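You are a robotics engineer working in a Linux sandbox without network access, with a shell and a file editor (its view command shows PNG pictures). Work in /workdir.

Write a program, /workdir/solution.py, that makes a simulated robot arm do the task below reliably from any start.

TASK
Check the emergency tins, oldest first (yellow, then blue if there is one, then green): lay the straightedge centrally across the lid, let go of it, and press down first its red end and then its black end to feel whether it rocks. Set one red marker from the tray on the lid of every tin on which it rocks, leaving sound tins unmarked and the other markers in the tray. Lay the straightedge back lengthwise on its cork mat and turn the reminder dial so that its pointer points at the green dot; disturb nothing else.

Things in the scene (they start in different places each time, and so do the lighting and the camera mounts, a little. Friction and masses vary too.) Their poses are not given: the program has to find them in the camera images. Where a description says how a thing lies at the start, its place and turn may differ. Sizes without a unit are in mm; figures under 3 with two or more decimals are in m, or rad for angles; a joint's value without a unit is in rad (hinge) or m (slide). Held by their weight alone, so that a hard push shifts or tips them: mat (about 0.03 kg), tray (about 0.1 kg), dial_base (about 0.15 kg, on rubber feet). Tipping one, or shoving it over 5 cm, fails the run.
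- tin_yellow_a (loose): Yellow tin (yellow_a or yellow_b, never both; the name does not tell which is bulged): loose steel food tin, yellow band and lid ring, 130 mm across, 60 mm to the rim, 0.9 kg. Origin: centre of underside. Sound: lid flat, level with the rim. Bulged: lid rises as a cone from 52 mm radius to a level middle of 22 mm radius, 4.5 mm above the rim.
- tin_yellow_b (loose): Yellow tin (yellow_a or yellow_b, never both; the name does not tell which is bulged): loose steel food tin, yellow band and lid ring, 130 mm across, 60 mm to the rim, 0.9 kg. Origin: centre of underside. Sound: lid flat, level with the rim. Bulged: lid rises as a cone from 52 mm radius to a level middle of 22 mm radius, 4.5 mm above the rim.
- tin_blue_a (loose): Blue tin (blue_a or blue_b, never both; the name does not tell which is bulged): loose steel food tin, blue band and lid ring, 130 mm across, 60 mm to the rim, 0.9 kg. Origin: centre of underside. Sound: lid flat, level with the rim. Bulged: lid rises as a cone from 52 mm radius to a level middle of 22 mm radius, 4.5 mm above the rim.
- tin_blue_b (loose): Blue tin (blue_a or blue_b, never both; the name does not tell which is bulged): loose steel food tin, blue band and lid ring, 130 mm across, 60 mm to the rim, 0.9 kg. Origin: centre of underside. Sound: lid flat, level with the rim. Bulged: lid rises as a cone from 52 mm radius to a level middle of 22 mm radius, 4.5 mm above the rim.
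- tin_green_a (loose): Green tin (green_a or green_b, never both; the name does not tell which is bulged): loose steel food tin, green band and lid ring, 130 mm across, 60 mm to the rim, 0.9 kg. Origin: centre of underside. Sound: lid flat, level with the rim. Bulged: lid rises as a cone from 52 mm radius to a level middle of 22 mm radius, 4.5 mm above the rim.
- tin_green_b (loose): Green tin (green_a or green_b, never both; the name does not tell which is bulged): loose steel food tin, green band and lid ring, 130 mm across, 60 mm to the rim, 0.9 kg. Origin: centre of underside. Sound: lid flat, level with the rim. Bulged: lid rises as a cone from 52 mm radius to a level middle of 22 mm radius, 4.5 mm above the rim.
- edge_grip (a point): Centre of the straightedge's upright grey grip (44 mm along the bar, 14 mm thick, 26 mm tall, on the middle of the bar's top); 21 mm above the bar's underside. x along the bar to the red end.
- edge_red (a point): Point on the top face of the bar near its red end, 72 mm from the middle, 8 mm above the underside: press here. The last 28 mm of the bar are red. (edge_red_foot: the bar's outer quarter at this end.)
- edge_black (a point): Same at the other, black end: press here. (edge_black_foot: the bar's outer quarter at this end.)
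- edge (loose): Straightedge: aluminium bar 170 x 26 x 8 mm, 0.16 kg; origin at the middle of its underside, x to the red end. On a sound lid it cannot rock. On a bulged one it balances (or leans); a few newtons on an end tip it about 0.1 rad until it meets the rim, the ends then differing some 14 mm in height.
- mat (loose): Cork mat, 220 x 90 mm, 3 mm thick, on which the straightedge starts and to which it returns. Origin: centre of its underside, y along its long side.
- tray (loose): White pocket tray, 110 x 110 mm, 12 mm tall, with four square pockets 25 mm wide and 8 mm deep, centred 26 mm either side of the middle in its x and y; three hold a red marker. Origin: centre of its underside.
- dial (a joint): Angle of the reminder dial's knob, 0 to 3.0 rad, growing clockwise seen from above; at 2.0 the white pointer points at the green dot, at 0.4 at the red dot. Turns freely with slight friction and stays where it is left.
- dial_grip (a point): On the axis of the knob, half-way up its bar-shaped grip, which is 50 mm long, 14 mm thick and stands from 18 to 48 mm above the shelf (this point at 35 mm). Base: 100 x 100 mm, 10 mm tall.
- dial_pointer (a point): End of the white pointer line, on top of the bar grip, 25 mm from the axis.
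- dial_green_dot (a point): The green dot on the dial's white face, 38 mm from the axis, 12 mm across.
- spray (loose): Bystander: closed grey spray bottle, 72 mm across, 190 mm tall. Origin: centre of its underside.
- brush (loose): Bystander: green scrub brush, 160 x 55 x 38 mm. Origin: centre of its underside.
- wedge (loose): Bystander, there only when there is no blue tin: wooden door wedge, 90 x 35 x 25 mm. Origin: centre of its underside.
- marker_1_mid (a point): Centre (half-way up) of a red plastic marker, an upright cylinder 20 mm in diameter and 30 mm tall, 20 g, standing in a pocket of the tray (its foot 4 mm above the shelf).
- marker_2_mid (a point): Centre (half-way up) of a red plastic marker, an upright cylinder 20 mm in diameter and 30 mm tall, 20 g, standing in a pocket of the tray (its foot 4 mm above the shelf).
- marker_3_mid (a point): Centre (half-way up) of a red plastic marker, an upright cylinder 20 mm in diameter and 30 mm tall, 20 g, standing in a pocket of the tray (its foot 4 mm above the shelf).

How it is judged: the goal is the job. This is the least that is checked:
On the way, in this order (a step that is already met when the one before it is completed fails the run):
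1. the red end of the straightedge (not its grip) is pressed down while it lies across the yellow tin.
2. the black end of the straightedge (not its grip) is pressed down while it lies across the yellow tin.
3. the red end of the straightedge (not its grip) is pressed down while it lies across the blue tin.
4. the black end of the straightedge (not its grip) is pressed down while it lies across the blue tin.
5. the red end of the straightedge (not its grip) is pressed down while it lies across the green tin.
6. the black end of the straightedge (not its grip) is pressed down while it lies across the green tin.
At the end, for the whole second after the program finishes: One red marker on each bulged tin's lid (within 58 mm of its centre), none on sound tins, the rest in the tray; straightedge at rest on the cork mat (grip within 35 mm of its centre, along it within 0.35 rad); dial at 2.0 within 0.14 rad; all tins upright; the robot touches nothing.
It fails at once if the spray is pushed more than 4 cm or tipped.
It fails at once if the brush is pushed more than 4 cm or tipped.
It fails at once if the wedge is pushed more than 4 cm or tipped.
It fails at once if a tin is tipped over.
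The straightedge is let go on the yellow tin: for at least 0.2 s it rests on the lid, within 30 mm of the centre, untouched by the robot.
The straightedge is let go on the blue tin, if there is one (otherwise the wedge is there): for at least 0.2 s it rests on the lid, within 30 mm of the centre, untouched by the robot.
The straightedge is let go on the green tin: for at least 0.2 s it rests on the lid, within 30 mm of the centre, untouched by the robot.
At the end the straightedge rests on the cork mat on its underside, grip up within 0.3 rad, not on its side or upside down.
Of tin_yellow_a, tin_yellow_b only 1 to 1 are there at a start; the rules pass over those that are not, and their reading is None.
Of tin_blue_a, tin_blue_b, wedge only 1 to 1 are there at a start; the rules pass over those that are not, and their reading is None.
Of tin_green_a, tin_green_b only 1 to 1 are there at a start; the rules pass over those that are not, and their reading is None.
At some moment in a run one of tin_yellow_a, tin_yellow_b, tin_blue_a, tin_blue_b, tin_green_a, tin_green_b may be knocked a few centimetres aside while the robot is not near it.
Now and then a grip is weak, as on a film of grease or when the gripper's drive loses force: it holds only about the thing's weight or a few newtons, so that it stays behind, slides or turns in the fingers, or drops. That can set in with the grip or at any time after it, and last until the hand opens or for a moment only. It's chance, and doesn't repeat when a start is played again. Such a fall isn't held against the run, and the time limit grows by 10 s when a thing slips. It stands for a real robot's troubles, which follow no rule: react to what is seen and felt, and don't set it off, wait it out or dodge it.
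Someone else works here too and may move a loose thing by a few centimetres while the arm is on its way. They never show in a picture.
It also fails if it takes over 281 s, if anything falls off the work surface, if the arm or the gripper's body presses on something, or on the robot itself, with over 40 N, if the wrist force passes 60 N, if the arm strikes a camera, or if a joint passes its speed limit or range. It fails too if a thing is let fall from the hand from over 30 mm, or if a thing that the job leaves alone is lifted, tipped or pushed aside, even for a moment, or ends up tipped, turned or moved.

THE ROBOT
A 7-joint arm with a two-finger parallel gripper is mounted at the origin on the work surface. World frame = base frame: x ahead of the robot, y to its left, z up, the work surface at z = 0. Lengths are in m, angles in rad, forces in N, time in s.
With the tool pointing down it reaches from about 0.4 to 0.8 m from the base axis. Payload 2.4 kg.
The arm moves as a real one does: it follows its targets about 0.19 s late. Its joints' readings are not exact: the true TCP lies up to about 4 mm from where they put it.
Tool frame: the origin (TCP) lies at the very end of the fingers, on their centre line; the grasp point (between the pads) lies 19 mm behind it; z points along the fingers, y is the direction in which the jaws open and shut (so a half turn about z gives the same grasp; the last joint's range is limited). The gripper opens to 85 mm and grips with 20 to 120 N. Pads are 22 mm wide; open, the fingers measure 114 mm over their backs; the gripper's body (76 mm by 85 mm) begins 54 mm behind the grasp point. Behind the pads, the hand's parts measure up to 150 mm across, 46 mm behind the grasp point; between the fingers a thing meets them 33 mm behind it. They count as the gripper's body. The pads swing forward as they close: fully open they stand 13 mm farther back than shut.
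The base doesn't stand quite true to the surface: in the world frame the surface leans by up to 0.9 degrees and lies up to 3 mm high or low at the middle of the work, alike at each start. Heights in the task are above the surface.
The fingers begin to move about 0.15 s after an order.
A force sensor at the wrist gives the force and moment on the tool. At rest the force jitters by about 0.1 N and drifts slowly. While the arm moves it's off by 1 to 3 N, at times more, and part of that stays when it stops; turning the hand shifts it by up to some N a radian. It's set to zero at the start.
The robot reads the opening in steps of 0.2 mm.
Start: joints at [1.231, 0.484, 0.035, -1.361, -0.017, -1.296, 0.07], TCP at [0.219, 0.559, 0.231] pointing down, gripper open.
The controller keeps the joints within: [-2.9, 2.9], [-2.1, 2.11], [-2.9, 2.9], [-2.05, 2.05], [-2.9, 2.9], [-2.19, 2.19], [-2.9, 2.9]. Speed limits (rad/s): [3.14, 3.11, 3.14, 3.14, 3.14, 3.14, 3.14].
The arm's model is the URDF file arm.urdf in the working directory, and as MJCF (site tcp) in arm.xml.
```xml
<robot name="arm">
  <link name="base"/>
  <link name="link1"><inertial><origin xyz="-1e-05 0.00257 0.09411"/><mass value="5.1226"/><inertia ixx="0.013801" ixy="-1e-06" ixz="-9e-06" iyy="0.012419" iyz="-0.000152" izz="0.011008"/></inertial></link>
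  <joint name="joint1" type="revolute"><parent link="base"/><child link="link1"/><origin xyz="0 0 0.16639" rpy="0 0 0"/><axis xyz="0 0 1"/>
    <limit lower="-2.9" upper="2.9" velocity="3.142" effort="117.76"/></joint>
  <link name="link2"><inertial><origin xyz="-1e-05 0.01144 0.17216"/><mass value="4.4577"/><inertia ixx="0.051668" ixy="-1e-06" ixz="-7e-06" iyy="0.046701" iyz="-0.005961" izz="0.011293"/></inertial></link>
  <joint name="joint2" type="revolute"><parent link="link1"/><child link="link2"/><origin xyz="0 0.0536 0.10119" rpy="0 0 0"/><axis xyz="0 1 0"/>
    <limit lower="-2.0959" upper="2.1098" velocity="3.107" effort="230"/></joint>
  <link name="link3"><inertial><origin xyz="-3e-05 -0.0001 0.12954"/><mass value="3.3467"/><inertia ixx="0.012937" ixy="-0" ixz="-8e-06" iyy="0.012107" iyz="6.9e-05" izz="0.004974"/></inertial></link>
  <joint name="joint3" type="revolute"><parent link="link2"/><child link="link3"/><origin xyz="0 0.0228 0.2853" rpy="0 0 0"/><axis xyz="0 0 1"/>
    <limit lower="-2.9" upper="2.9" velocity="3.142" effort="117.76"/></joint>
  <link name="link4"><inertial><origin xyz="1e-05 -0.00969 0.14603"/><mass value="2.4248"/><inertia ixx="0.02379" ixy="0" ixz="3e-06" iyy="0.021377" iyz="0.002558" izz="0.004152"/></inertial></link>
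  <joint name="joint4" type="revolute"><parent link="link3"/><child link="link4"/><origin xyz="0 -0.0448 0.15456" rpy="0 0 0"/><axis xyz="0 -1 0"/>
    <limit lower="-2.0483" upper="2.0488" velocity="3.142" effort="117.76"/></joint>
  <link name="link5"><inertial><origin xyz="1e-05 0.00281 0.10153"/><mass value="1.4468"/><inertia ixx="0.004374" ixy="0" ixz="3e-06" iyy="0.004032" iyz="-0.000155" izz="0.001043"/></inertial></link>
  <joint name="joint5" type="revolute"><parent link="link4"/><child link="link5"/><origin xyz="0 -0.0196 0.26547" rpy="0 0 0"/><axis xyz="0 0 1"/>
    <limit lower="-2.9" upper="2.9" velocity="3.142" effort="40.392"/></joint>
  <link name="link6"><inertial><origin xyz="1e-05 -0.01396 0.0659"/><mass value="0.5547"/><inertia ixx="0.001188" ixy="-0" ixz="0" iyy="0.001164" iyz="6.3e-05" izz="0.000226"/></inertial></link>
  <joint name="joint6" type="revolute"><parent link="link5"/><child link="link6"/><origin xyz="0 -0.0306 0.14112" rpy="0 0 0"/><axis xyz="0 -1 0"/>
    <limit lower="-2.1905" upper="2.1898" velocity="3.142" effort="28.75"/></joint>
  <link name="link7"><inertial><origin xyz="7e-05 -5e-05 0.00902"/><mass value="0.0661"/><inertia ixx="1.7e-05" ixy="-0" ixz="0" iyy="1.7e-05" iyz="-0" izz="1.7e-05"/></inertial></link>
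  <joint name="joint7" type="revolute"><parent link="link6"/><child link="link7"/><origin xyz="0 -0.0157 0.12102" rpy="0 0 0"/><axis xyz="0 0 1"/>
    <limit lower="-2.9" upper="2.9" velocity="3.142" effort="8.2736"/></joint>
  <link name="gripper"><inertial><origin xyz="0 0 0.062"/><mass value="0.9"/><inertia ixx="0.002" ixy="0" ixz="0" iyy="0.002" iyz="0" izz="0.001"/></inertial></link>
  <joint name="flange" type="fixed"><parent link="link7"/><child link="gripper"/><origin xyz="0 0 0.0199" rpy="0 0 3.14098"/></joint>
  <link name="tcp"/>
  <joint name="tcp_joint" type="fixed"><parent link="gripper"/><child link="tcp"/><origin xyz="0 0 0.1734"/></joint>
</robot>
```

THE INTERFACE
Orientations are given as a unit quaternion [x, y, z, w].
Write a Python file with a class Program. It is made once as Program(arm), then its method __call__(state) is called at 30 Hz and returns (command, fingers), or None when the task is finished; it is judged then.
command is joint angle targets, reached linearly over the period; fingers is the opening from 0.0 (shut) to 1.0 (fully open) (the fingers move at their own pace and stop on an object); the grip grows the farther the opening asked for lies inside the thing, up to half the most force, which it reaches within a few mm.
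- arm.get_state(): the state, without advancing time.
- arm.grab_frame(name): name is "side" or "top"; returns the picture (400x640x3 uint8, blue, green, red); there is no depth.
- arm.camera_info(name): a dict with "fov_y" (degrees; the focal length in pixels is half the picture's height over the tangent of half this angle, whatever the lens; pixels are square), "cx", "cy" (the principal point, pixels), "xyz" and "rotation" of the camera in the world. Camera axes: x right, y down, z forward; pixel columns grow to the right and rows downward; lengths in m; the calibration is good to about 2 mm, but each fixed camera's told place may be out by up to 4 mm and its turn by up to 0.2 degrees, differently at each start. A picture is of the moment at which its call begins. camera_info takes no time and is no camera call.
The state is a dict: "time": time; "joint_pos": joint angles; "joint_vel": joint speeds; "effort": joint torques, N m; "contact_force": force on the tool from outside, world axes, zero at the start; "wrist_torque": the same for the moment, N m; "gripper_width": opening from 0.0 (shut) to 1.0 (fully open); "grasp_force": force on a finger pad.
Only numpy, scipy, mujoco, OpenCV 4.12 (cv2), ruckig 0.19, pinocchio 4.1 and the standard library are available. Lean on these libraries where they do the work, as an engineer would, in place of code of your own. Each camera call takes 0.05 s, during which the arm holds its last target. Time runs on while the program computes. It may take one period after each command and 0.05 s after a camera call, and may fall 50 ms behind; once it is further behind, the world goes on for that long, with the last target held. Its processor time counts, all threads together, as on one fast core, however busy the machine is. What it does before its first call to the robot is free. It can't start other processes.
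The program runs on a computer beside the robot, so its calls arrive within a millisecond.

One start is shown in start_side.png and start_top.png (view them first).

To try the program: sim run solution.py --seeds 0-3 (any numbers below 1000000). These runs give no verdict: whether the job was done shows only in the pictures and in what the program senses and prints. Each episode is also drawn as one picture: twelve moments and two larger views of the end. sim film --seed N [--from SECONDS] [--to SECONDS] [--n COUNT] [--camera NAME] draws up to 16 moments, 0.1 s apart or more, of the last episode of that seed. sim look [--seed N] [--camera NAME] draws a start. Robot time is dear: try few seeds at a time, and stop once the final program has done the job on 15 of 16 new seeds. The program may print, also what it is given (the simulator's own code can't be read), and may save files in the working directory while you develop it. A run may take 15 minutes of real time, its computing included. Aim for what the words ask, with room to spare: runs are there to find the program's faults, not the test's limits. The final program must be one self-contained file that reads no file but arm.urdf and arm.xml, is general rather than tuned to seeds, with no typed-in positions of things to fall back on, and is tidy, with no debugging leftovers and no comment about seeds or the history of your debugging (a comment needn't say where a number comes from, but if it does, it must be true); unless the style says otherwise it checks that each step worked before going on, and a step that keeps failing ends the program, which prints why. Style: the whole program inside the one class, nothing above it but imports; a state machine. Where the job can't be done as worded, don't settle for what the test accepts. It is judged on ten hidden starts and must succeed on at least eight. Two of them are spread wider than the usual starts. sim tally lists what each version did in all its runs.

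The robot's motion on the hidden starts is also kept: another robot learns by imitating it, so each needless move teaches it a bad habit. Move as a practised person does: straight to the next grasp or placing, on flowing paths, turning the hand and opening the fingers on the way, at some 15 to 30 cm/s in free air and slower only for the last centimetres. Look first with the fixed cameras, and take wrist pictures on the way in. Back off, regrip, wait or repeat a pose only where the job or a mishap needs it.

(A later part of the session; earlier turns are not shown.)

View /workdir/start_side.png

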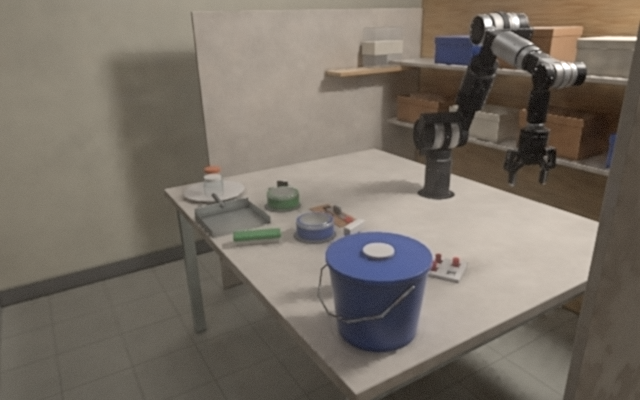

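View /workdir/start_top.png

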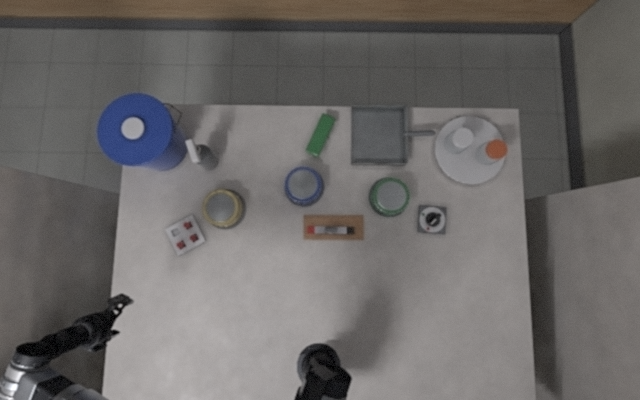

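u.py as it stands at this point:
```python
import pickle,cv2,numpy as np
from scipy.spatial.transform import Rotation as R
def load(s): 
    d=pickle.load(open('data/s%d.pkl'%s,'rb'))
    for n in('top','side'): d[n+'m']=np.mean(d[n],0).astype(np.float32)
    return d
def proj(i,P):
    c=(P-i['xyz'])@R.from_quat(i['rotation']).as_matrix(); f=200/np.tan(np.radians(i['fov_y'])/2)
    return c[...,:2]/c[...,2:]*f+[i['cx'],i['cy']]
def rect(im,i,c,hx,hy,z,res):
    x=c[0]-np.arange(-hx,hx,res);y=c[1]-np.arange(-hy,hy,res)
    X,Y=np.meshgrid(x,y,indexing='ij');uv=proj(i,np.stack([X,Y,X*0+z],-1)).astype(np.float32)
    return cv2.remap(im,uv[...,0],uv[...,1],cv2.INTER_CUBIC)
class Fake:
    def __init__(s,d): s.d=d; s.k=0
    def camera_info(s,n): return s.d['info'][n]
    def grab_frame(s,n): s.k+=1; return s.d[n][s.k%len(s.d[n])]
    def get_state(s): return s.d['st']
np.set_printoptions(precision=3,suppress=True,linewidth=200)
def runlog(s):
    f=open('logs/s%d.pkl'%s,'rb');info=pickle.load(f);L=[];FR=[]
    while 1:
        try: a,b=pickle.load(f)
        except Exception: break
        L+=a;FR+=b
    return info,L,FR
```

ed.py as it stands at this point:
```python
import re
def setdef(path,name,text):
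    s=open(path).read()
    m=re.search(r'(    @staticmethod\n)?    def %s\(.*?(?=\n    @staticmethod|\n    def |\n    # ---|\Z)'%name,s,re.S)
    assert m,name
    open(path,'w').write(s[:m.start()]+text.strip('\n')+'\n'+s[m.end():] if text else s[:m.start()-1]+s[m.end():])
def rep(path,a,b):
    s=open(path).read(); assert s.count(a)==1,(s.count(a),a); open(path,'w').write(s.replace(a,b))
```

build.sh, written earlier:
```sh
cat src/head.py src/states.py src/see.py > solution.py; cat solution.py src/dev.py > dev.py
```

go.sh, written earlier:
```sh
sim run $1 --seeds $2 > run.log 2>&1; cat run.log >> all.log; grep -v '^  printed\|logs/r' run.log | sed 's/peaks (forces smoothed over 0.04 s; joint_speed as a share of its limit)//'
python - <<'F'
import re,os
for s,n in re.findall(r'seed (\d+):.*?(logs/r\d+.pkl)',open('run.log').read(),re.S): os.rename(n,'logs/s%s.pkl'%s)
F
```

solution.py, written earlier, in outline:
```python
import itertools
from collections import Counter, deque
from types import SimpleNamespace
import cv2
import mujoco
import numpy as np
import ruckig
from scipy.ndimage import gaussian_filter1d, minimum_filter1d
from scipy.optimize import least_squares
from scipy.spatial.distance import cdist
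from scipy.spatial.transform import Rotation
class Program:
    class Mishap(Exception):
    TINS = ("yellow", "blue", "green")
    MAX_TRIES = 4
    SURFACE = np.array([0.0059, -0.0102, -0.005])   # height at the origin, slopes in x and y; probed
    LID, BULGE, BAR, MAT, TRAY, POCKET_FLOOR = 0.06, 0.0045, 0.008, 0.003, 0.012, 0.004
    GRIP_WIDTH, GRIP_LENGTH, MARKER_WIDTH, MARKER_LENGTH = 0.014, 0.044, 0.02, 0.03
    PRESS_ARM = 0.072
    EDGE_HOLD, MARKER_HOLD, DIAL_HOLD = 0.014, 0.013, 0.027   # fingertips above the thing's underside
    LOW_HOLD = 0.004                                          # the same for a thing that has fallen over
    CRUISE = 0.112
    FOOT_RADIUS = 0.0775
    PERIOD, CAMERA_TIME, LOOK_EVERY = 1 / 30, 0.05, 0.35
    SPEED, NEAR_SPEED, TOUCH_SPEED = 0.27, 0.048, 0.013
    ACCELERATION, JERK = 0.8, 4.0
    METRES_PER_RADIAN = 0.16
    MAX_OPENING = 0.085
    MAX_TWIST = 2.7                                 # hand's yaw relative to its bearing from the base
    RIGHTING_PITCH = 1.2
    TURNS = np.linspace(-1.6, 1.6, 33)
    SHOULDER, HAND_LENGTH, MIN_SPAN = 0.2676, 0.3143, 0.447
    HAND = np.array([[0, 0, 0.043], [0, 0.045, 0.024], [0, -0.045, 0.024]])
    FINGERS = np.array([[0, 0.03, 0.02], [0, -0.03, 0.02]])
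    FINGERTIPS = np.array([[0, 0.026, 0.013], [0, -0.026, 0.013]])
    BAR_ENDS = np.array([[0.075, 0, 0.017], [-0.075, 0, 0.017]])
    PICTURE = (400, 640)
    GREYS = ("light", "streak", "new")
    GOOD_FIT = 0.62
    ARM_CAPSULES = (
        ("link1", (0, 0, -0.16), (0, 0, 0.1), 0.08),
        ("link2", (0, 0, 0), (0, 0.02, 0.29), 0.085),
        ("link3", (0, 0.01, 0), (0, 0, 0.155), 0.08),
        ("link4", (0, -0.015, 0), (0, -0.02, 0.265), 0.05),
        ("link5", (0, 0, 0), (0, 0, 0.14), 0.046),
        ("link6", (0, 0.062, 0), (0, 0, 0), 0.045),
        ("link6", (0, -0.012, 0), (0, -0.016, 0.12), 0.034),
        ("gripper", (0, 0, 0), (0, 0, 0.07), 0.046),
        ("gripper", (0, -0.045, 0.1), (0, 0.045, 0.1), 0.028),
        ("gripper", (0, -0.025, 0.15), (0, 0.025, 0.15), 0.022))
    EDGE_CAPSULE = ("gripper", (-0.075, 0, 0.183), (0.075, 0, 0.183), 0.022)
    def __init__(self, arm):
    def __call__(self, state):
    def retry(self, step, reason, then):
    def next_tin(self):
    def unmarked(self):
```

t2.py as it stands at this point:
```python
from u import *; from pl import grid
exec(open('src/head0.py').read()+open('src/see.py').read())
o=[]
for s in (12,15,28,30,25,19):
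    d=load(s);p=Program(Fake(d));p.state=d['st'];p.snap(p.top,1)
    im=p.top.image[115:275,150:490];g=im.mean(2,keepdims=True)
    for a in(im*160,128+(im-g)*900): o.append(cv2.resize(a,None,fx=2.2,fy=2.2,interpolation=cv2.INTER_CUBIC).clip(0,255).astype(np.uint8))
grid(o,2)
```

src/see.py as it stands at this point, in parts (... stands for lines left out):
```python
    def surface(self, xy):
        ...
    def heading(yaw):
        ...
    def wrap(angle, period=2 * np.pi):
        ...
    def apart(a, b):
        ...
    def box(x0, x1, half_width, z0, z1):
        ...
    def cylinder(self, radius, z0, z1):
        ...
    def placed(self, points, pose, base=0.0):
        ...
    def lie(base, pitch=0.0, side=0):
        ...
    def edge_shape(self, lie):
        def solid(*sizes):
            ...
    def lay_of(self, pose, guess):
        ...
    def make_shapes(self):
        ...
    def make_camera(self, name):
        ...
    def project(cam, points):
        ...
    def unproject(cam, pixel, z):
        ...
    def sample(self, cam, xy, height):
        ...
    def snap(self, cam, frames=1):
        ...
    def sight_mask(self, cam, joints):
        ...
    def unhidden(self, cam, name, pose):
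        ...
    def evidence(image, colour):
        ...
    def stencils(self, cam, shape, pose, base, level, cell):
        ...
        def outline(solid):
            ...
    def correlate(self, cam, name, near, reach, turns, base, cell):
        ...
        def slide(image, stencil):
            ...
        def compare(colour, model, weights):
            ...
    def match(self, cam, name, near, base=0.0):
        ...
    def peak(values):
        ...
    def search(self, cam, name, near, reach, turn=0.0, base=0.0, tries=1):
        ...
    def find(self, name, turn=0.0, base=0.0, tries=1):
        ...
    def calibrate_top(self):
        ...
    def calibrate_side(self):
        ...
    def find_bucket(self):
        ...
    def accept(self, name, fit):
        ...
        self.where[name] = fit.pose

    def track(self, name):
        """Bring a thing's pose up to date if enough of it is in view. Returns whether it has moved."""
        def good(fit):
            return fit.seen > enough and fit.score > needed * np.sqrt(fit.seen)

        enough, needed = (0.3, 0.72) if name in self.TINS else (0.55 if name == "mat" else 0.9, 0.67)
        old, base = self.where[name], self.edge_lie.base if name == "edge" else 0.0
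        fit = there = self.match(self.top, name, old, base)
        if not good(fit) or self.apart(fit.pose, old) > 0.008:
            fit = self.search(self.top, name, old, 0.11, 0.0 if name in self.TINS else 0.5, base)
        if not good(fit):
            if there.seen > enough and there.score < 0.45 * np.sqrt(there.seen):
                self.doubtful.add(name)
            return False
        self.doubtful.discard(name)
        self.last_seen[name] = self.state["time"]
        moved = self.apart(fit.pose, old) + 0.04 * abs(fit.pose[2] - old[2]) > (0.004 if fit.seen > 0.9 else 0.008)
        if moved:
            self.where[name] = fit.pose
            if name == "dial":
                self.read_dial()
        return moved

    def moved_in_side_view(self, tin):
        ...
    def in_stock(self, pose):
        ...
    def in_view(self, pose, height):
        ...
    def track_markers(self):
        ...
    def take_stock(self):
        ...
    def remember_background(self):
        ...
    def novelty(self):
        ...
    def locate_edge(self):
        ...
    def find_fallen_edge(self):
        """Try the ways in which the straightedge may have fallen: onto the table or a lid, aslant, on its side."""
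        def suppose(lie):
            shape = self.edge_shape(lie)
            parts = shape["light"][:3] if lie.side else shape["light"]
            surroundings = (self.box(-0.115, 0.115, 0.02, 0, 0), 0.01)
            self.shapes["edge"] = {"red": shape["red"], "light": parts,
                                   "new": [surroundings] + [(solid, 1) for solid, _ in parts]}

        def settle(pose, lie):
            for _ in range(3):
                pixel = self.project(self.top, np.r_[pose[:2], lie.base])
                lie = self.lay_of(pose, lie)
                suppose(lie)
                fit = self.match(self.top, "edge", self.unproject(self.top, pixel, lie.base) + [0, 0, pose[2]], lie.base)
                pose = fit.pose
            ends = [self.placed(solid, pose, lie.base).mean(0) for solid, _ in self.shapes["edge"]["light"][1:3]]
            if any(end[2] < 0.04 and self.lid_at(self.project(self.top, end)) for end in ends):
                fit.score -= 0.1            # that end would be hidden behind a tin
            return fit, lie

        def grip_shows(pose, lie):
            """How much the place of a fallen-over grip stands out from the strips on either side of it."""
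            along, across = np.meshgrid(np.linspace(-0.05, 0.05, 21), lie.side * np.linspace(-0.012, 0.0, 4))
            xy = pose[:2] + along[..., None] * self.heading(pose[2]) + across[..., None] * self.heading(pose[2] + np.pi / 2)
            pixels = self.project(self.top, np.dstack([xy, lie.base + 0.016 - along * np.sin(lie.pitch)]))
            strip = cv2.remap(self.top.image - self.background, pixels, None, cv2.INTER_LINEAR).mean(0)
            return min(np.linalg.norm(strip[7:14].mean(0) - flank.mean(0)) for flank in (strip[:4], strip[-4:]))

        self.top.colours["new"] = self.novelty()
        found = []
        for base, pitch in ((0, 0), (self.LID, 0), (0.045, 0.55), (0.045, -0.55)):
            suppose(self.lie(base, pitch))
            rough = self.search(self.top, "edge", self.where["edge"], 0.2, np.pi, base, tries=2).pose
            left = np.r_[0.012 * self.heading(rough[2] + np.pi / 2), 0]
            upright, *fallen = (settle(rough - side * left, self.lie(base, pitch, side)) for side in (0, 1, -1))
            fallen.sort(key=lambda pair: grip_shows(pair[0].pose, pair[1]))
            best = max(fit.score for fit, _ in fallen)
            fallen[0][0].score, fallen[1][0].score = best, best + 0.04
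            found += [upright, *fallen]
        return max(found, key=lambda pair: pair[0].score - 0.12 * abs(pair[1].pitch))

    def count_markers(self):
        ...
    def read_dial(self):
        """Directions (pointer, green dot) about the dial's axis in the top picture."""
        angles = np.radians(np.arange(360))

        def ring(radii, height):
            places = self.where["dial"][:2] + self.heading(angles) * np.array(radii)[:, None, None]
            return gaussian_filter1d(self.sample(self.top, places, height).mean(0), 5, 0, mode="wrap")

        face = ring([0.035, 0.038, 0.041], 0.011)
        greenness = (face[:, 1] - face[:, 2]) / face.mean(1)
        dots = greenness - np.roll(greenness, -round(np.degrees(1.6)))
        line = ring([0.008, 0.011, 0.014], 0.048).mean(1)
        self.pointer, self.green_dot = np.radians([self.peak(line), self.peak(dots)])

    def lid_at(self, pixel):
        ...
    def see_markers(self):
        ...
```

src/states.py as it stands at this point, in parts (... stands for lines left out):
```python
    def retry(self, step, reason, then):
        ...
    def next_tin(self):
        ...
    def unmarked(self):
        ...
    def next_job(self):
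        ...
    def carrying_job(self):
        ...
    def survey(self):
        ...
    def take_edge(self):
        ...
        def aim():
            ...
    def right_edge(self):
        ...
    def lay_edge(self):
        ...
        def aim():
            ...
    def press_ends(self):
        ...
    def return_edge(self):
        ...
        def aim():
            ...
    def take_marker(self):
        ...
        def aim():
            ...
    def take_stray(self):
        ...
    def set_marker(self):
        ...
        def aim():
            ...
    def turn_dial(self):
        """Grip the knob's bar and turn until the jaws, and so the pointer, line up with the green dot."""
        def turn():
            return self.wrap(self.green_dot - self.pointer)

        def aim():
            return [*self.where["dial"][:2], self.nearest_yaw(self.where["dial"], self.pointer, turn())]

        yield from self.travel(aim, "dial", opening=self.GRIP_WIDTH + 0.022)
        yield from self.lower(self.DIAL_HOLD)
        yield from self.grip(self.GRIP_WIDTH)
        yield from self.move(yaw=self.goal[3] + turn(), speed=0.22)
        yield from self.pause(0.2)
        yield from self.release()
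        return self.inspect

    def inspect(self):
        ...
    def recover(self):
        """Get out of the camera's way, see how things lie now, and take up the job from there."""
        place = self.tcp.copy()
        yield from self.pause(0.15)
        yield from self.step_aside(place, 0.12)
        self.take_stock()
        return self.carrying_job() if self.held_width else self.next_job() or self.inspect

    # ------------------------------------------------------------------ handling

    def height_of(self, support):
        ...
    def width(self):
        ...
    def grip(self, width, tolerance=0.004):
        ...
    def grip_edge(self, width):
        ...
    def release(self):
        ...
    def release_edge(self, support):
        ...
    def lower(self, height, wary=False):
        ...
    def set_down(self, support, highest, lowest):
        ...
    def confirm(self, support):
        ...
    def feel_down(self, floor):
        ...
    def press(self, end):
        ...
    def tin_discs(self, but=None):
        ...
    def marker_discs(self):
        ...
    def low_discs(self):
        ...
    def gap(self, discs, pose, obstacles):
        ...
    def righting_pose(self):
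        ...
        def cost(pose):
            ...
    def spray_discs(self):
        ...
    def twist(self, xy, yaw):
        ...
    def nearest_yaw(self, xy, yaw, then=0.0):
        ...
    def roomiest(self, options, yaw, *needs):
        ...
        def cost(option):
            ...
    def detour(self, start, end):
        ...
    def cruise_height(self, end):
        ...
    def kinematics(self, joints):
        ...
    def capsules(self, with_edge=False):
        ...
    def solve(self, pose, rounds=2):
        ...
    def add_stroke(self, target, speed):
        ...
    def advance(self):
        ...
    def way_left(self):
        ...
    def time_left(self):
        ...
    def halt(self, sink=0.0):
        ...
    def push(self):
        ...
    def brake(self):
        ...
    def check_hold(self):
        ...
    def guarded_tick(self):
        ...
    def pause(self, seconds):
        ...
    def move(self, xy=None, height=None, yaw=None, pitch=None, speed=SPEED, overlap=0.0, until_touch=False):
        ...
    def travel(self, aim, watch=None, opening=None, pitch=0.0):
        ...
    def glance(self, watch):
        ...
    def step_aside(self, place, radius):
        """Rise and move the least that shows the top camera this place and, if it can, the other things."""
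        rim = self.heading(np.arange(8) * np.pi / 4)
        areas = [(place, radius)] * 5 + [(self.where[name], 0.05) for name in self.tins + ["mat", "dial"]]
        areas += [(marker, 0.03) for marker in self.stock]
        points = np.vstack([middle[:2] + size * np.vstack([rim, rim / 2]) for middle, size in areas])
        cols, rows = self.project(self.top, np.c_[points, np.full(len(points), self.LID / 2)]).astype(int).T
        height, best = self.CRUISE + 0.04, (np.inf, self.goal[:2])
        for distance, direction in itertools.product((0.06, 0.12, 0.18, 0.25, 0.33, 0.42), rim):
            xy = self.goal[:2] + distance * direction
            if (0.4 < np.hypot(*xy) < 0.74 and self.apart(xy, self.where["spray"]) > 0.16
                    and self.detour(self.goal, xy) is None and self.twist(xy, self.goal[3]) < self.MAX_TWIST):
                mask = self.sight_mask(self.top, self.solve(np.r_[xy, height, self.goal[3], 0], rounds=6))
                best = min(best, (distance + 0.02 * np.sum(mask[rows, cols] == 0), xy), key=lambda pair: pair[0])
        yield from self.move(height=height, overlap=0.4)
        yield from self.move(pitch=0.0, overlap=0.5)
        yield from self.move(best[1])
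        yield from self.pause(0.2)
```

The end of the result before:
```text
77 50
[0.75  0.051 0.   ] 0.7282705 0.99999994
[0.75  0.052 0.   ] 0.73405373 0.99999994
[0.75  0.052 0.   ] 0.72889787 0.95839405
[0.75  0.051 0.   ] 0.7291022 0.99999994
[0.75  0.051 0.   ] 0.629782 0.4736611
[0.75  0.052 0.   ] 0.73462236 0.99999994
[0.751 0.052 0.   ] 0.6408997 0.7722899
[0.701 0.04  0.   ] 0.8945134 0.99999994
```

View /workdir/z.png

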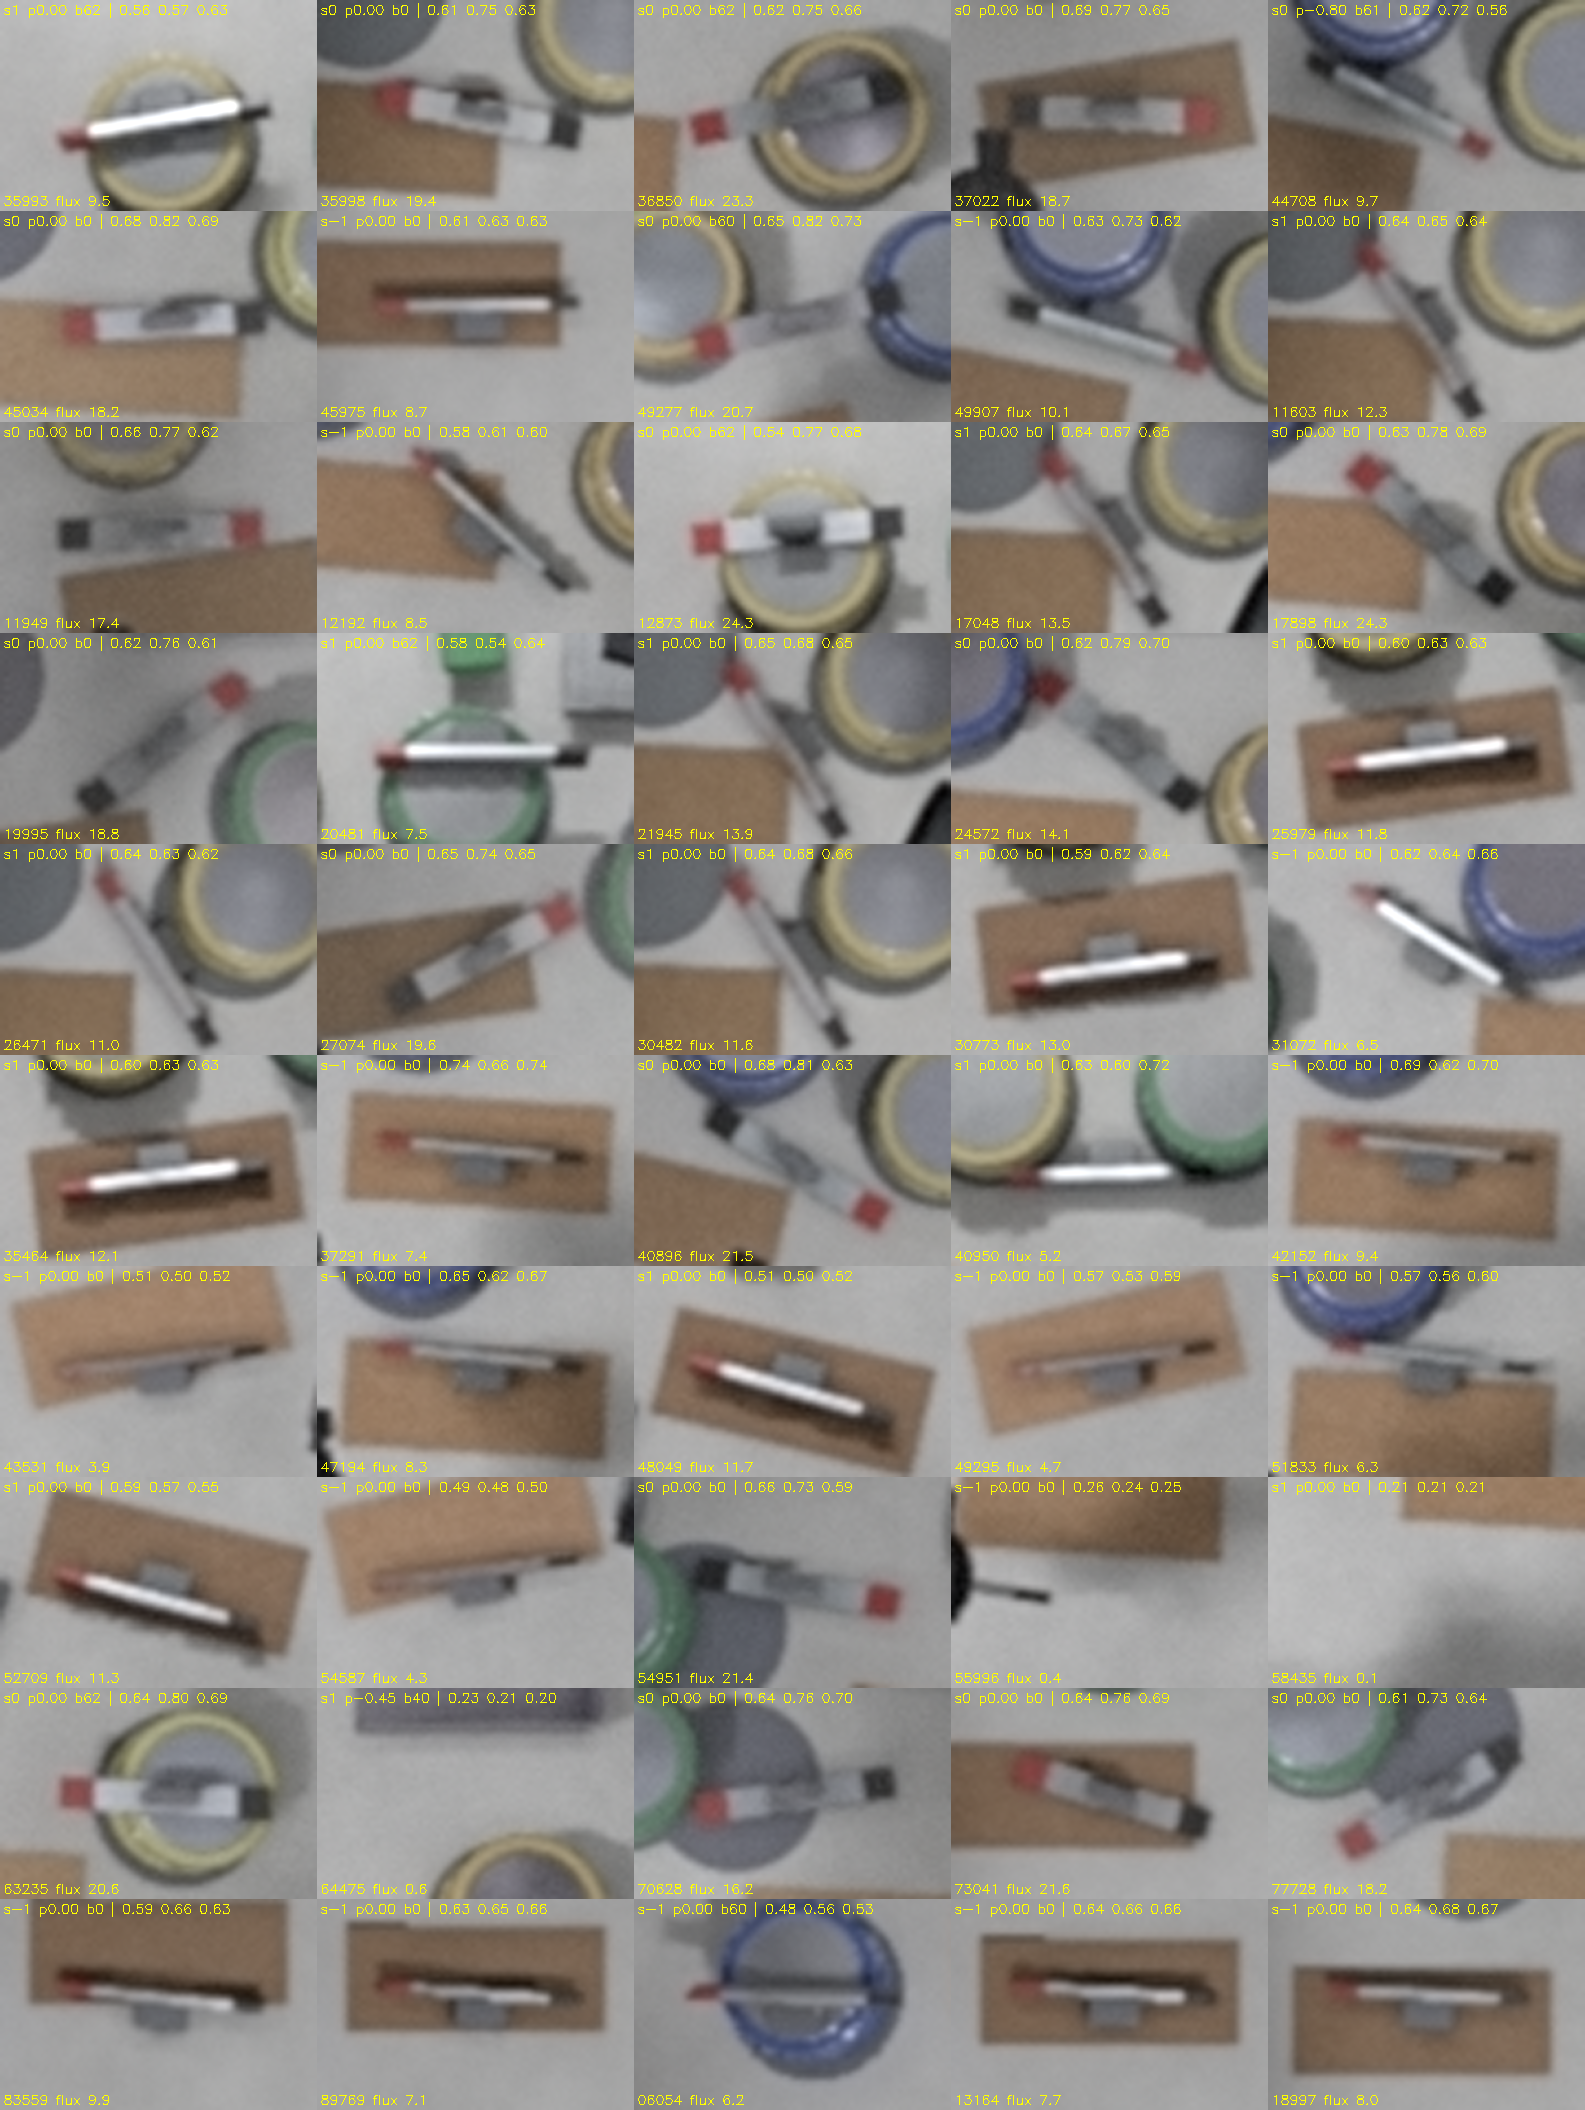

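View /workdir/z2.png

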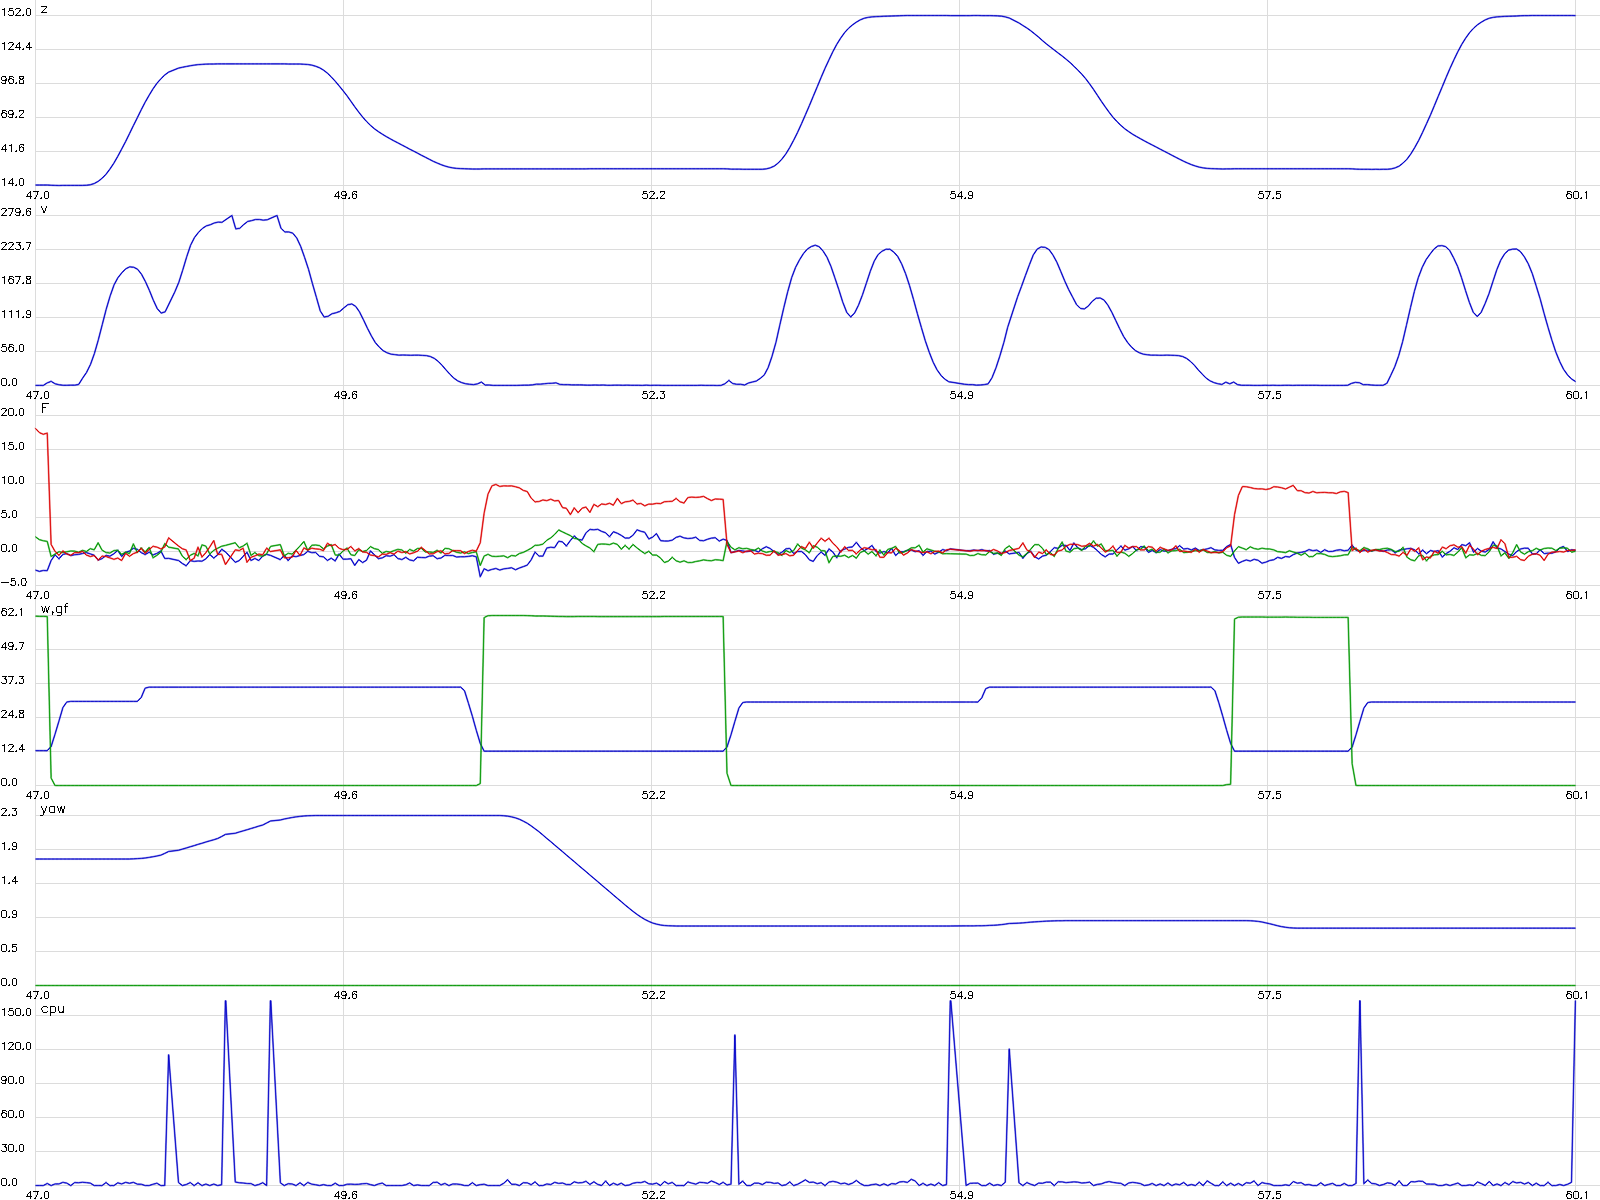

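```bash
cd /workdir; cat > t7.py <<'E'
from u import *; from solution import Program; import sys
for s in map(int,sys.argv[1:]):
  info,L,FR=runlog(s)
  p=Program(Fake({'info':info,'st':FR[0][1],'top':[FR[0][2],FR[1][2]]}));p.snap(p.top,2);p.calibrate_top()
  for i in range(1,len(L)):
    if L[i-1][0]=='turn_dial' and L[i][0]=='inspect':
        yaw=L[i][1][3];F=[f for f in FR if f[1]['time']>L[i][3]['time'] and f[0]=='top'][:2]
        p.arm.d['top']=[f[2] for f in F];p.state=F[0][1];p.snap(p.top,2)
        fit=p.match(p.top,'dial',F[0][3]['dial']);p.where['dial']=fit.pose;p.read_dial()
        o=[p.wrap(p.pointer-yaw,np.pi)]
        for sh in ([(p.cylinder(.034,.011,.011),.01),(p.cylinder(.025,.011,.018),-1),(p.box(-.025,.025,.007,.018,.048),-1),(p.box(.002,.025,.002,.048,.049),.3)],):
            p.shapes['knob']={'light':sh};k=p.match(p.top,'knob',np.r_[fit.pose[:2],p.pointer]);o+=[p.wrap(k.pose[2]-yaw,np.pi),k.score,*(k.pose-fit.pose)[:2]*1e3]
        print(s,np.array(o),'dot-yaw %.3f seen %.2f'%(p.wrap(p.green_dot-yaw,np.pi),fit.seen))
E
python t7.py 0 1 3 6 8 10; cat > t8.py <<'E'
from u import *; from solution import Program
o=[]
for s in range(32):
    d=load(s);p=Program(Fake(d));p(d['st']);p(d['st']);r=[p.match(p.top,'green',p.where['green']).score,len(p.side_sees)];assert p.activity.__name__=='take_edge'
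    for t in ('yellow','green','blue','mat'):
        if t not in p.where: r.append(0);continue
        v=p.top.visible.copy();cv2.circle(p.top.visible,p.project(p.top,np.r_[p.where[t][:2],.04]).astype(int).tolist(),26 if t!='mat' else 36,0,-1)
        r.append(p.search(p.top,t,p.where[t],.11).score);p.top.visible=v
    o.append(r)
print(np.array(o).T)
E
python t8.py
```

```text
0 [-0.025  0.041  0.92   0.452 -0.019] dot-yaw 0.001 seen 0.97
1 [ 0.039  0.029  0.911  0.521 -0.832] dot-yaw -0.010 seen 1.00
3 [-0.032 -0.03   0.92  -0.126 -0.007] dot-yaw -0.018 seen 0.95
6 [ 0.082  0.005  0.904 -0.701  0.196] dot-yaw -0.022 seen 1.00
6 [ 0.053 -0.019  0.904  0.009  0.479] dot-yaw 0.017 seen 1.00
8 [-0.014 -0.075  0.923 -0.403 -0.018] dot-yaw -0.007 seen 1.00
10 [ 0.034  0.043  0.932  0.015 -0.468] dot-yaw -0.004 seen 1.00
[[0.909 0.889 0.896 0.903 0.912 0.876 0.908 0.899 0.907 0.921 0.901 0.897 0.908 0.857 0.909 0.831 0.885 0.906 0.918 0.82  0.881 0.87  0.895 0.881 0.909 0.872 0.873 0.865 0.842 0.85  0.828 0.887]
 [2.    3.    2.    3.    2.    2.    2.    3.    2.    2.    2.    2.    2.    1.    1.    2.    0.    3.    3.    2.    2.    2.    2.    3.    2.    1.    2.    2.    1.    2.    2.    2.   ]
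 [0.182 0.113 0.065 0.078 0.08  0.086 0.133 0.101 0.096 0.094 0.191 0.085 0.11  0.058 0.075 0.038 0.258 0.064 0.1   0.049 0.107 0.047 0.079 0.189 0.111 0.041 0.073 0.067 0.049 0.105 0.102 0.085]
 [0.115 0.117 0.061 0.096 0.088 0.036 0.047 0.155 0.1   0.017 0.093 0.155 0.026 0.041 0.12  0.131 0.034 0.021 0.077 0.128 0.029 0.025 0.085 0.015 0.044 0.129 0.028 0.02  0.04  0.026 0.016 0.086]
 [0.093 0.116 0.098 0.119 0.    0.082 0.    0.068 0.094 0.165 0.    0.153 0.054 0.    0.    0.    0.    0.048 0.121 0.045 0.    0.    0.    0.136 0.    0.    0.077 0.084 0.    0.054 0.137 0.083]
 [0.108 0.044 0.184 0.007 0.155 0.154 0.133 0.074 0.057 0.081 0.067 0.009 0.111 0.004 0.007 0.094 0.024 0.141 0.051 0.021 0.005 0.19  0.138 0.096 0.012 0.212 0.028 0.004 0.002 0.131 0.082 0.164]]
```

```bash
cd /workdir; python - <<'E'
from ed import *
H,S,P='src/head.py','src/states.py','src/see.py'
rep(P,'best + 0.04','best + 0.05');rep(P,'0.12 * abs(pair','0.15 * abs(pair')
rep(P,'''fit.seen > enough and fit.score > needed * np.sqrt(fit.seen)''','fit.seen > enough and fit.score > needed')
rep(P,'(0.3, 0.72) if name in self.TINS else (0.55 if name == "mat" else 0.9, 0.67)','(0.25, 0.42) if name in self.TINS else (0.55, 0.5) if name == "mat" else (0.9, 0.66)')
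rep(P,'there.score < 0.45 * np.sqrt','there.score < 0.4 * np.sqrt')
rep(P,'''            spray={''','''            knob={"light": [(cylinder(0.034, 0.011, 0.011), 0.01), (cylinder(0.025, 0.011, 0.018), -1),
                            (box(-0.025, 0.025, 0.007, 0.018, 0.048), -1), (box(0.002, 0.025, 0.002, 0.048, 0.049), 0.3)]},
            spray={''')
rep(P,'''self.pointer, self.green_dot = np.radians([self.peak(line), self.peak(dots)])''','''brightest, self.green_dot = np.radians([self.peak(line), self.peak(dots)])
        knob = self.match(self.top, "knob", np.r_[self.where["dial"][:2], brightest])
        self.pointer = (brightest + knob.pose[2]) / 2''')
rep(P,'"""Directions (pointer, green dot) about the dial\'s axis in the top picture."""','"""Read the directions of the pointer and of the green dot from the top picture."""')
rep(S,'> 0.09:','> 0.11:')
rep(S,'''        yield from self.pause(0.2)
        yield from self.release()
''','''        yield from self.pause(0.15)
        askew = self.width() > self.GRIP_WIDTH + 0.001
        yield from self.release()
        if askew:
            self.pointer = self.green_dot
            return self.retry("turn_dial", "the knob turned in the fingers", self.turn_dial)
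''')
E
sh build.sh; sh go.sh drop_e.py 4-7 | cut -c1-170;  sh go.sh drop_m.py 6-9 | grep -v 'edge mat' | cut -c1-170
```

```text
seed 4: ran (75.7 s, 8.07 s of it while the program computed)
  : {'wrist_N': 20.14, 'joint_speed': 0.58}
    6.8 s, lay_edge: the thing slipped out of the fingers.
    7.0 s, recover: the hand met something.
      fallen score 0.72
      edge table [ 0.57  -0.183 -4.383] namespace(base=np.float64(0.06225), pitch=np.float64(0.0), side=0)
      rel yellow 15.8 s z 78.8
    19.2 s, lay_edge: the thing slipped out of the fingers.
      fallen score 0.74
      edge table [ 0.616 -0.043 -3.938] namespace(base=np.float64(0.0), pitch=np.float64(0.0), side=0)
      rel green 31.7 s z 74.5
    35.5 s, return_edge: the thing slipped out of the fingers.
      fallen score 0.68
      edge table [ 0.411 -0.011 -4.718] namespace(base=np.float64(0.0), pitch=np.float64(0.0), side=-1)
    51.5 s, right_edge: the straightedge lay on its side.
      fallen score 0.78
      edge table [ 0.439 -0.03  -6.29 ] namespace(base=np.float64(0.0), pitch=np.float64(0.0), side=0)
      rel mat 66.3 s z 14.8
      edge mat [ 0.477 -0.008 -4.712] namespace(base=0.003, pitch=0.0, side=0)
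    Done. Marked: none.
    END dial err 0.036 edge-mat 0.9 mm 0.02 (score 0.78) edge-hand [ 0.  -0.7] herr 0.0 ['-', '-', '-']
seed 5: ran (82.63 s, 14.75 s of it while the program computed)
  : {'wrist_N': 28.74, 'joint_speed': 0.5}; upsets: ['tin_green_b knocked at 58.8 s']
    7.2 s, lay_edge: the thing slipped out of the fingers.
      fallen score 0.72
      edge table [ 0.541 -0.186 -5.209] namespace(base=np.float64(0.06225), pitch=np.float64(0.0), side=0)
      rel yellow 15.9 s z 81.5
    19.7 s, lay_edge: the thing slipped out of the fingers.
      fallen score 0.67
      edge table [ 0.656 -0.098 -5.809] namespace(base=np.float64(0.0), pitch=np.float64(0.0), side=0)
    28.8 s, take_edge: the fingers closed to 16 mm, not 14 mm.
      fallen score 0.65
      edge table [ 0.661 -0.106 -5.806] namespace(base=np.float64(0.0), pitch=np.float64(0.0), side=0)
      rel blue 40.6 s z 81.7
    42.6 s, lay_edge: the hand met something.
    46.8 s, lay_edge: the thing slipped out of the fingers.
      fallen score 0.51
      edge table [ 0.413  0.496 -6.765] namespace(base=np.float64(0.034), pitch=np.float64(0.0), side=0)
    48.5 s, recover: 2 markers are accounted for instead of 3.
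      fallen score 0.52
      edge table [ 0.53   0.41  -3.745] namespace(base=np.float64(0.05668341091677323), pitch=np.float64(0.25), side=-1)
    57.5 s, right_edge: the fingers closed to 32 mm, not 44 mm.
      59.4 moved green [ 0.013 -0.03   0.   ]
      fallen score 0.57
      edge table [ 0.378  0.554 -1.13 ] namespace(base=np.float64(0.024103841629819087), pitch=np.float64(-0.25), side=1)
    65.2 s, right_edge: the fingers closed to 32 mm, not 44 mm.
      fallen score 0.52
      edge table [0.371 0.455 1.001] namespace(base=np.float64(0.010003331667063436), pitch=np.float64(-0.10000000000000009), side=-1)
    73.2 s, right_edge: the fingers closed to 32 mm, not 44 mm.
      fallen score 0.52
      edge table [0.483 0.473 2.879] namespace(base=np.float64(0.034), pitch=np.float64(0.0), side=-1)
    Giving up: right_edge failed 4 times, lastly because the fingers closed to 32 mm, not 44 mm.
    END dial err 1.343 edge-mat 471.3 mm 1.20 (score 0.62) edge-hand [-190.3  423.2] herr 0.0 ['-', '-', '-']
seed 6: ran (70.81 s, 9.96 s of it while the program computed)
  : {'wrist_N': 31.57, 'joint_speed': 0.42}; upsets: ['tin_yellow_a knocked at 23.0 s']
    6.7 s, lay_edge: the thing slipped out of the fingers.
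      fallen score 0.74
      edge table [ 5.930e-01 -1.000e-03 -1.533e+00] namespace(base=np.float64(0.0), pitch=np.float64(0.0), side=0)
    14.4 s, take_edge: the fingers closed to 2 mm, not 14 mm.
      16.7 moved yellow [-0.006 -0.     0.   ]
      fallen score 0.76
      edge table [ 0.583 -0.002 -1.461] namespace(base=np.float64(0.0), pitch=np.float64(0.0), side=0)
    21.8 s, take_edge: the fingers closed to 2 mm, not 14 mm.
      23.9 moved yellow [0.008 0.058 0.   ]
      fallen score 0.79
      edge table [ 0.577 -0.003 -1.42 ] namespace(base=np.float64(0.0), pitch=np.float64(0.0), side=0)
      rel yellow 32.8 s z 80.1
    36.2 s, lay_edge: the thing slipped out of the fingers.
      fallen score 0.71
      edge table [ 0.634 -0.071 -1.546] namespace(base=np.float64(0.0), pitch=np.float64(0.0), side=0)
      rel green 47.4 s z 79.0
    50.7 s, return_edge: the thing slipped out of the fingers.
      fallen score 0.74
      edge table [ 0.508 -0.12  -2.156] namespace(base=np.float64(0.0), pitch=np.float64(0.0), side=0)
      rel mat 61.5 s z 14.7
      69.3 moved dial [-0.005  0.     0.004]
      edge mat [ 0.507 -0.035 -1.417] namespace(base=0.003, pitch=0.0, side=0)
    Done. Marked: none.
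    END dial err 0.029 edge-mat 2.3 mm -0.03 (score 0.79) edge-hand [1.6 1.2] herr 0.0 ['-', '-', '-']
seed 7: ran (56.58 s, 10.82 s of it while the program computed)
  : {'wrist_N': 37.42, 'joint_speed': 0.38}; upsets: ['tin_blue_a knocked at 31.2 s']
    6.0 s, lay_edge: the thing slipped out of the fingers.
      7.9 moved mat [-0.005 -0.001  0.012]
      fallen score 0.69
      edge table [ 0.533  0.142 -4.611] namespace(base=np.float64(0.0), pitch=np.float64(0.0), side=0)
      rel yellow 17.7 s z 71.8
    21.8 s, lay_edge: the thing slipped out of the fingers.
      24.0 moved mat [ 0.004  0.003 -0.002]
      fallen score 0.65
      edge table [ 0.557 -0.046 -3.933] namespace(base=np.float64(0.0), pitch=np.float64(0.0), side=1)
    30.0 s, right_edge: the fingers closed to 32 mm, not 44 mm.
      32.6 moved blue [-0.047 -0.024  0.   ]
      fallen score 0.65
      edge table [ 0.557 -0.046 -3.938] namespace(base=np.float64(0.0), pitch=np.float64(0.0), side=1)
    38.4 s, right_edge: the fingers closed to 32 mm, not 44 mm.
      fallen score 0.65
      edge table [ 0.557 -0.046 -3.939] namespace(base=np.float64(0.0), pitch=np.float64(0.0), side=1)
    46.8 s, right_edge: the fingers closed to 32 mm, not 44 mm.
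      49.4 moved green [-0.003  0.005  0.   ]
      fallen score 0.66
      edge table [ 0.557 -0.047 -3.945] namespace(base=np.float64(0.0), pitch=np.float64(0.0), side=1)
    Giving up: right_edge failed 4 times, lastly because the fingers closed to 32 mm, not 44 mm.
    END dial err 1.672 edge-mat 172.1 mm 0.59 (score 0.47) edge-hand [ -82.7 -208.4] herr 0.0 ['-', '-', '-']
seed 4 drawn, picture: /workdir/pics/film_64_4.png
seed 5 drawn, picture: /workdir/pics/film_64_5.png
seed 6 drawn, picture: /workdir/pics/film_64_6.png
seed 7 drawn, picture: /workdir/pics/film_64_7.png
4 run
seed 6: ran (45.03 s, 0.77 s of it while the program computed)
  : {'wrist_N': 12.09, 'joint_speed': 0.42}; upsets: ['tin_yellow_a knocked at 20.4 s']
    7.9 s, set_marker: the thing slipped out of the fingers.
    10.0 s, recover: 2 markers are accounted for instead of 3.
      strays [namespace(pose=array([ 0.35122242, -0.31489816,  1.70621052]), tin=None)]
      20.6 moved yellow [0.01  0.042 0.   ]
      23.7 moved yellow [0.004 0.017 0.   ]
    24.3 s, set_marker: the thing slipped out of the fingers.
      strays [namespace(pose=array([ 0.32125901, -0.40110136,  0.97169702]), tin=None)]
      43.5 moved dial [-0.005  0.    -0.005]
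    Done. Marked: green, yellow.
    END dial err 0.052 edge-mat 5.0 mm -0.18 (score 0.79) edge-hand [509.5 -33.2] herr 0.0 [('yellow', 5), ('green', 3), '-']
seed 7: ran (69.3 s, 0.77 s of it while the program computed)
  : {'wrist_N': 16.57, 'joint_speed': 0.6}; upsets: ['tin_blue_a knocked at 31.2 s']
    7.7 s, set_marker: the thing slipped out of the fingers.
      strays [namespace(pose=array([ 0.50205238, -0.29450008,  2.90556259]), tin=None)]
    22.7 s, set_marker: the thing slipped out of the fingers.
      strays [namespace(pose=array([ 0.62358078, -0.20669628,  2.85486817]), tin=None)]
      31.9 moved blue [-0.06  -0.031  0.   ]
    35.4 s, take_marker: lost sight of: markers.
      strays [namespace(pose=array([ 0.45344242, -0.07949404, -0.2       ]), tin=None)]
    44.0 s, set_marker: the thing slipped out of the fingers.
      strays [namespace(pose=array([ 0.46653228, -0.1742787 ,  0.31607642]), tin='blue')]
      67.8 moved dial [-0.005  0.    -0.021]
    Done. Marked: blue, green, yellow.
    END dial err -0.031 edge-mat 5.9 mm 0.00 (score 0.80) edge-hand [491.1 121.3] herr 0.0 [('green', 5), ('yellow', 6), ('blue', 1)]
seed 8: ran (32.05 s, 0.6 s of it while the program computed)
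  : {'wrist_N': 12.46, 'joint_speed': 0.24}; upsets: ['tin_green_b knocked at 16.1 s']
    7.8 s, set_marker: the thing slipped out of the fingers.
      16.9 moved green [0.005 0.07  0.   ]
    24.1 s, set_marker: the thing slipped out of the fingers.
    25.8 s, recover: 2 markers are accounted for instead of 3.
    27.7 s, recover: 2 markers are accounted for instead of 3.
    29.2 s, recover: 2 markers are accounted for instead of 3.
    Giving up: recover failed 4 times, lastly because 2 markers are accounted for instead of 3.
    END dial err 1.766 edge-mat 3.2 mm -0.18 (score 0.85) edge-hand [510.5 113.9] herr 0.0 [('blue', 1), ('yellow', 28)]
seed 9: ran (38.24 s, 0.54 s of it while the program computed)
  : {'wrist_N': 13.67, 'joint_speed': 0.42}
    5.5 s, set_marker: the thing slipped out of the fingers.
    19.3 s, set_marker: the thing slipped out of the fingers.
      strays [namespace(pose=array([0.35305532, 0.21576446, 0.08836787]), tin=None)]
    Done. Marked: blue, green, yellow.
    END dial err 0.049 edge-mat 6.1 mm 0.02 (score 0.87) edge-hand [464.2 -14.2] herr 0.0 [('blue', 3), ('yellow', 2), ('green', 18)]
seed 6 drawn, picture: /workdir/pics/film_68_6.png
seed 7 drawn, picture: /workdir/pics/film_68_7.png
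seed 8 drawn, picture: /workdir/pics/film_68_8.png
seed 9 drawn, picture: /workdir/pics/film_68_9.png
4 run
```

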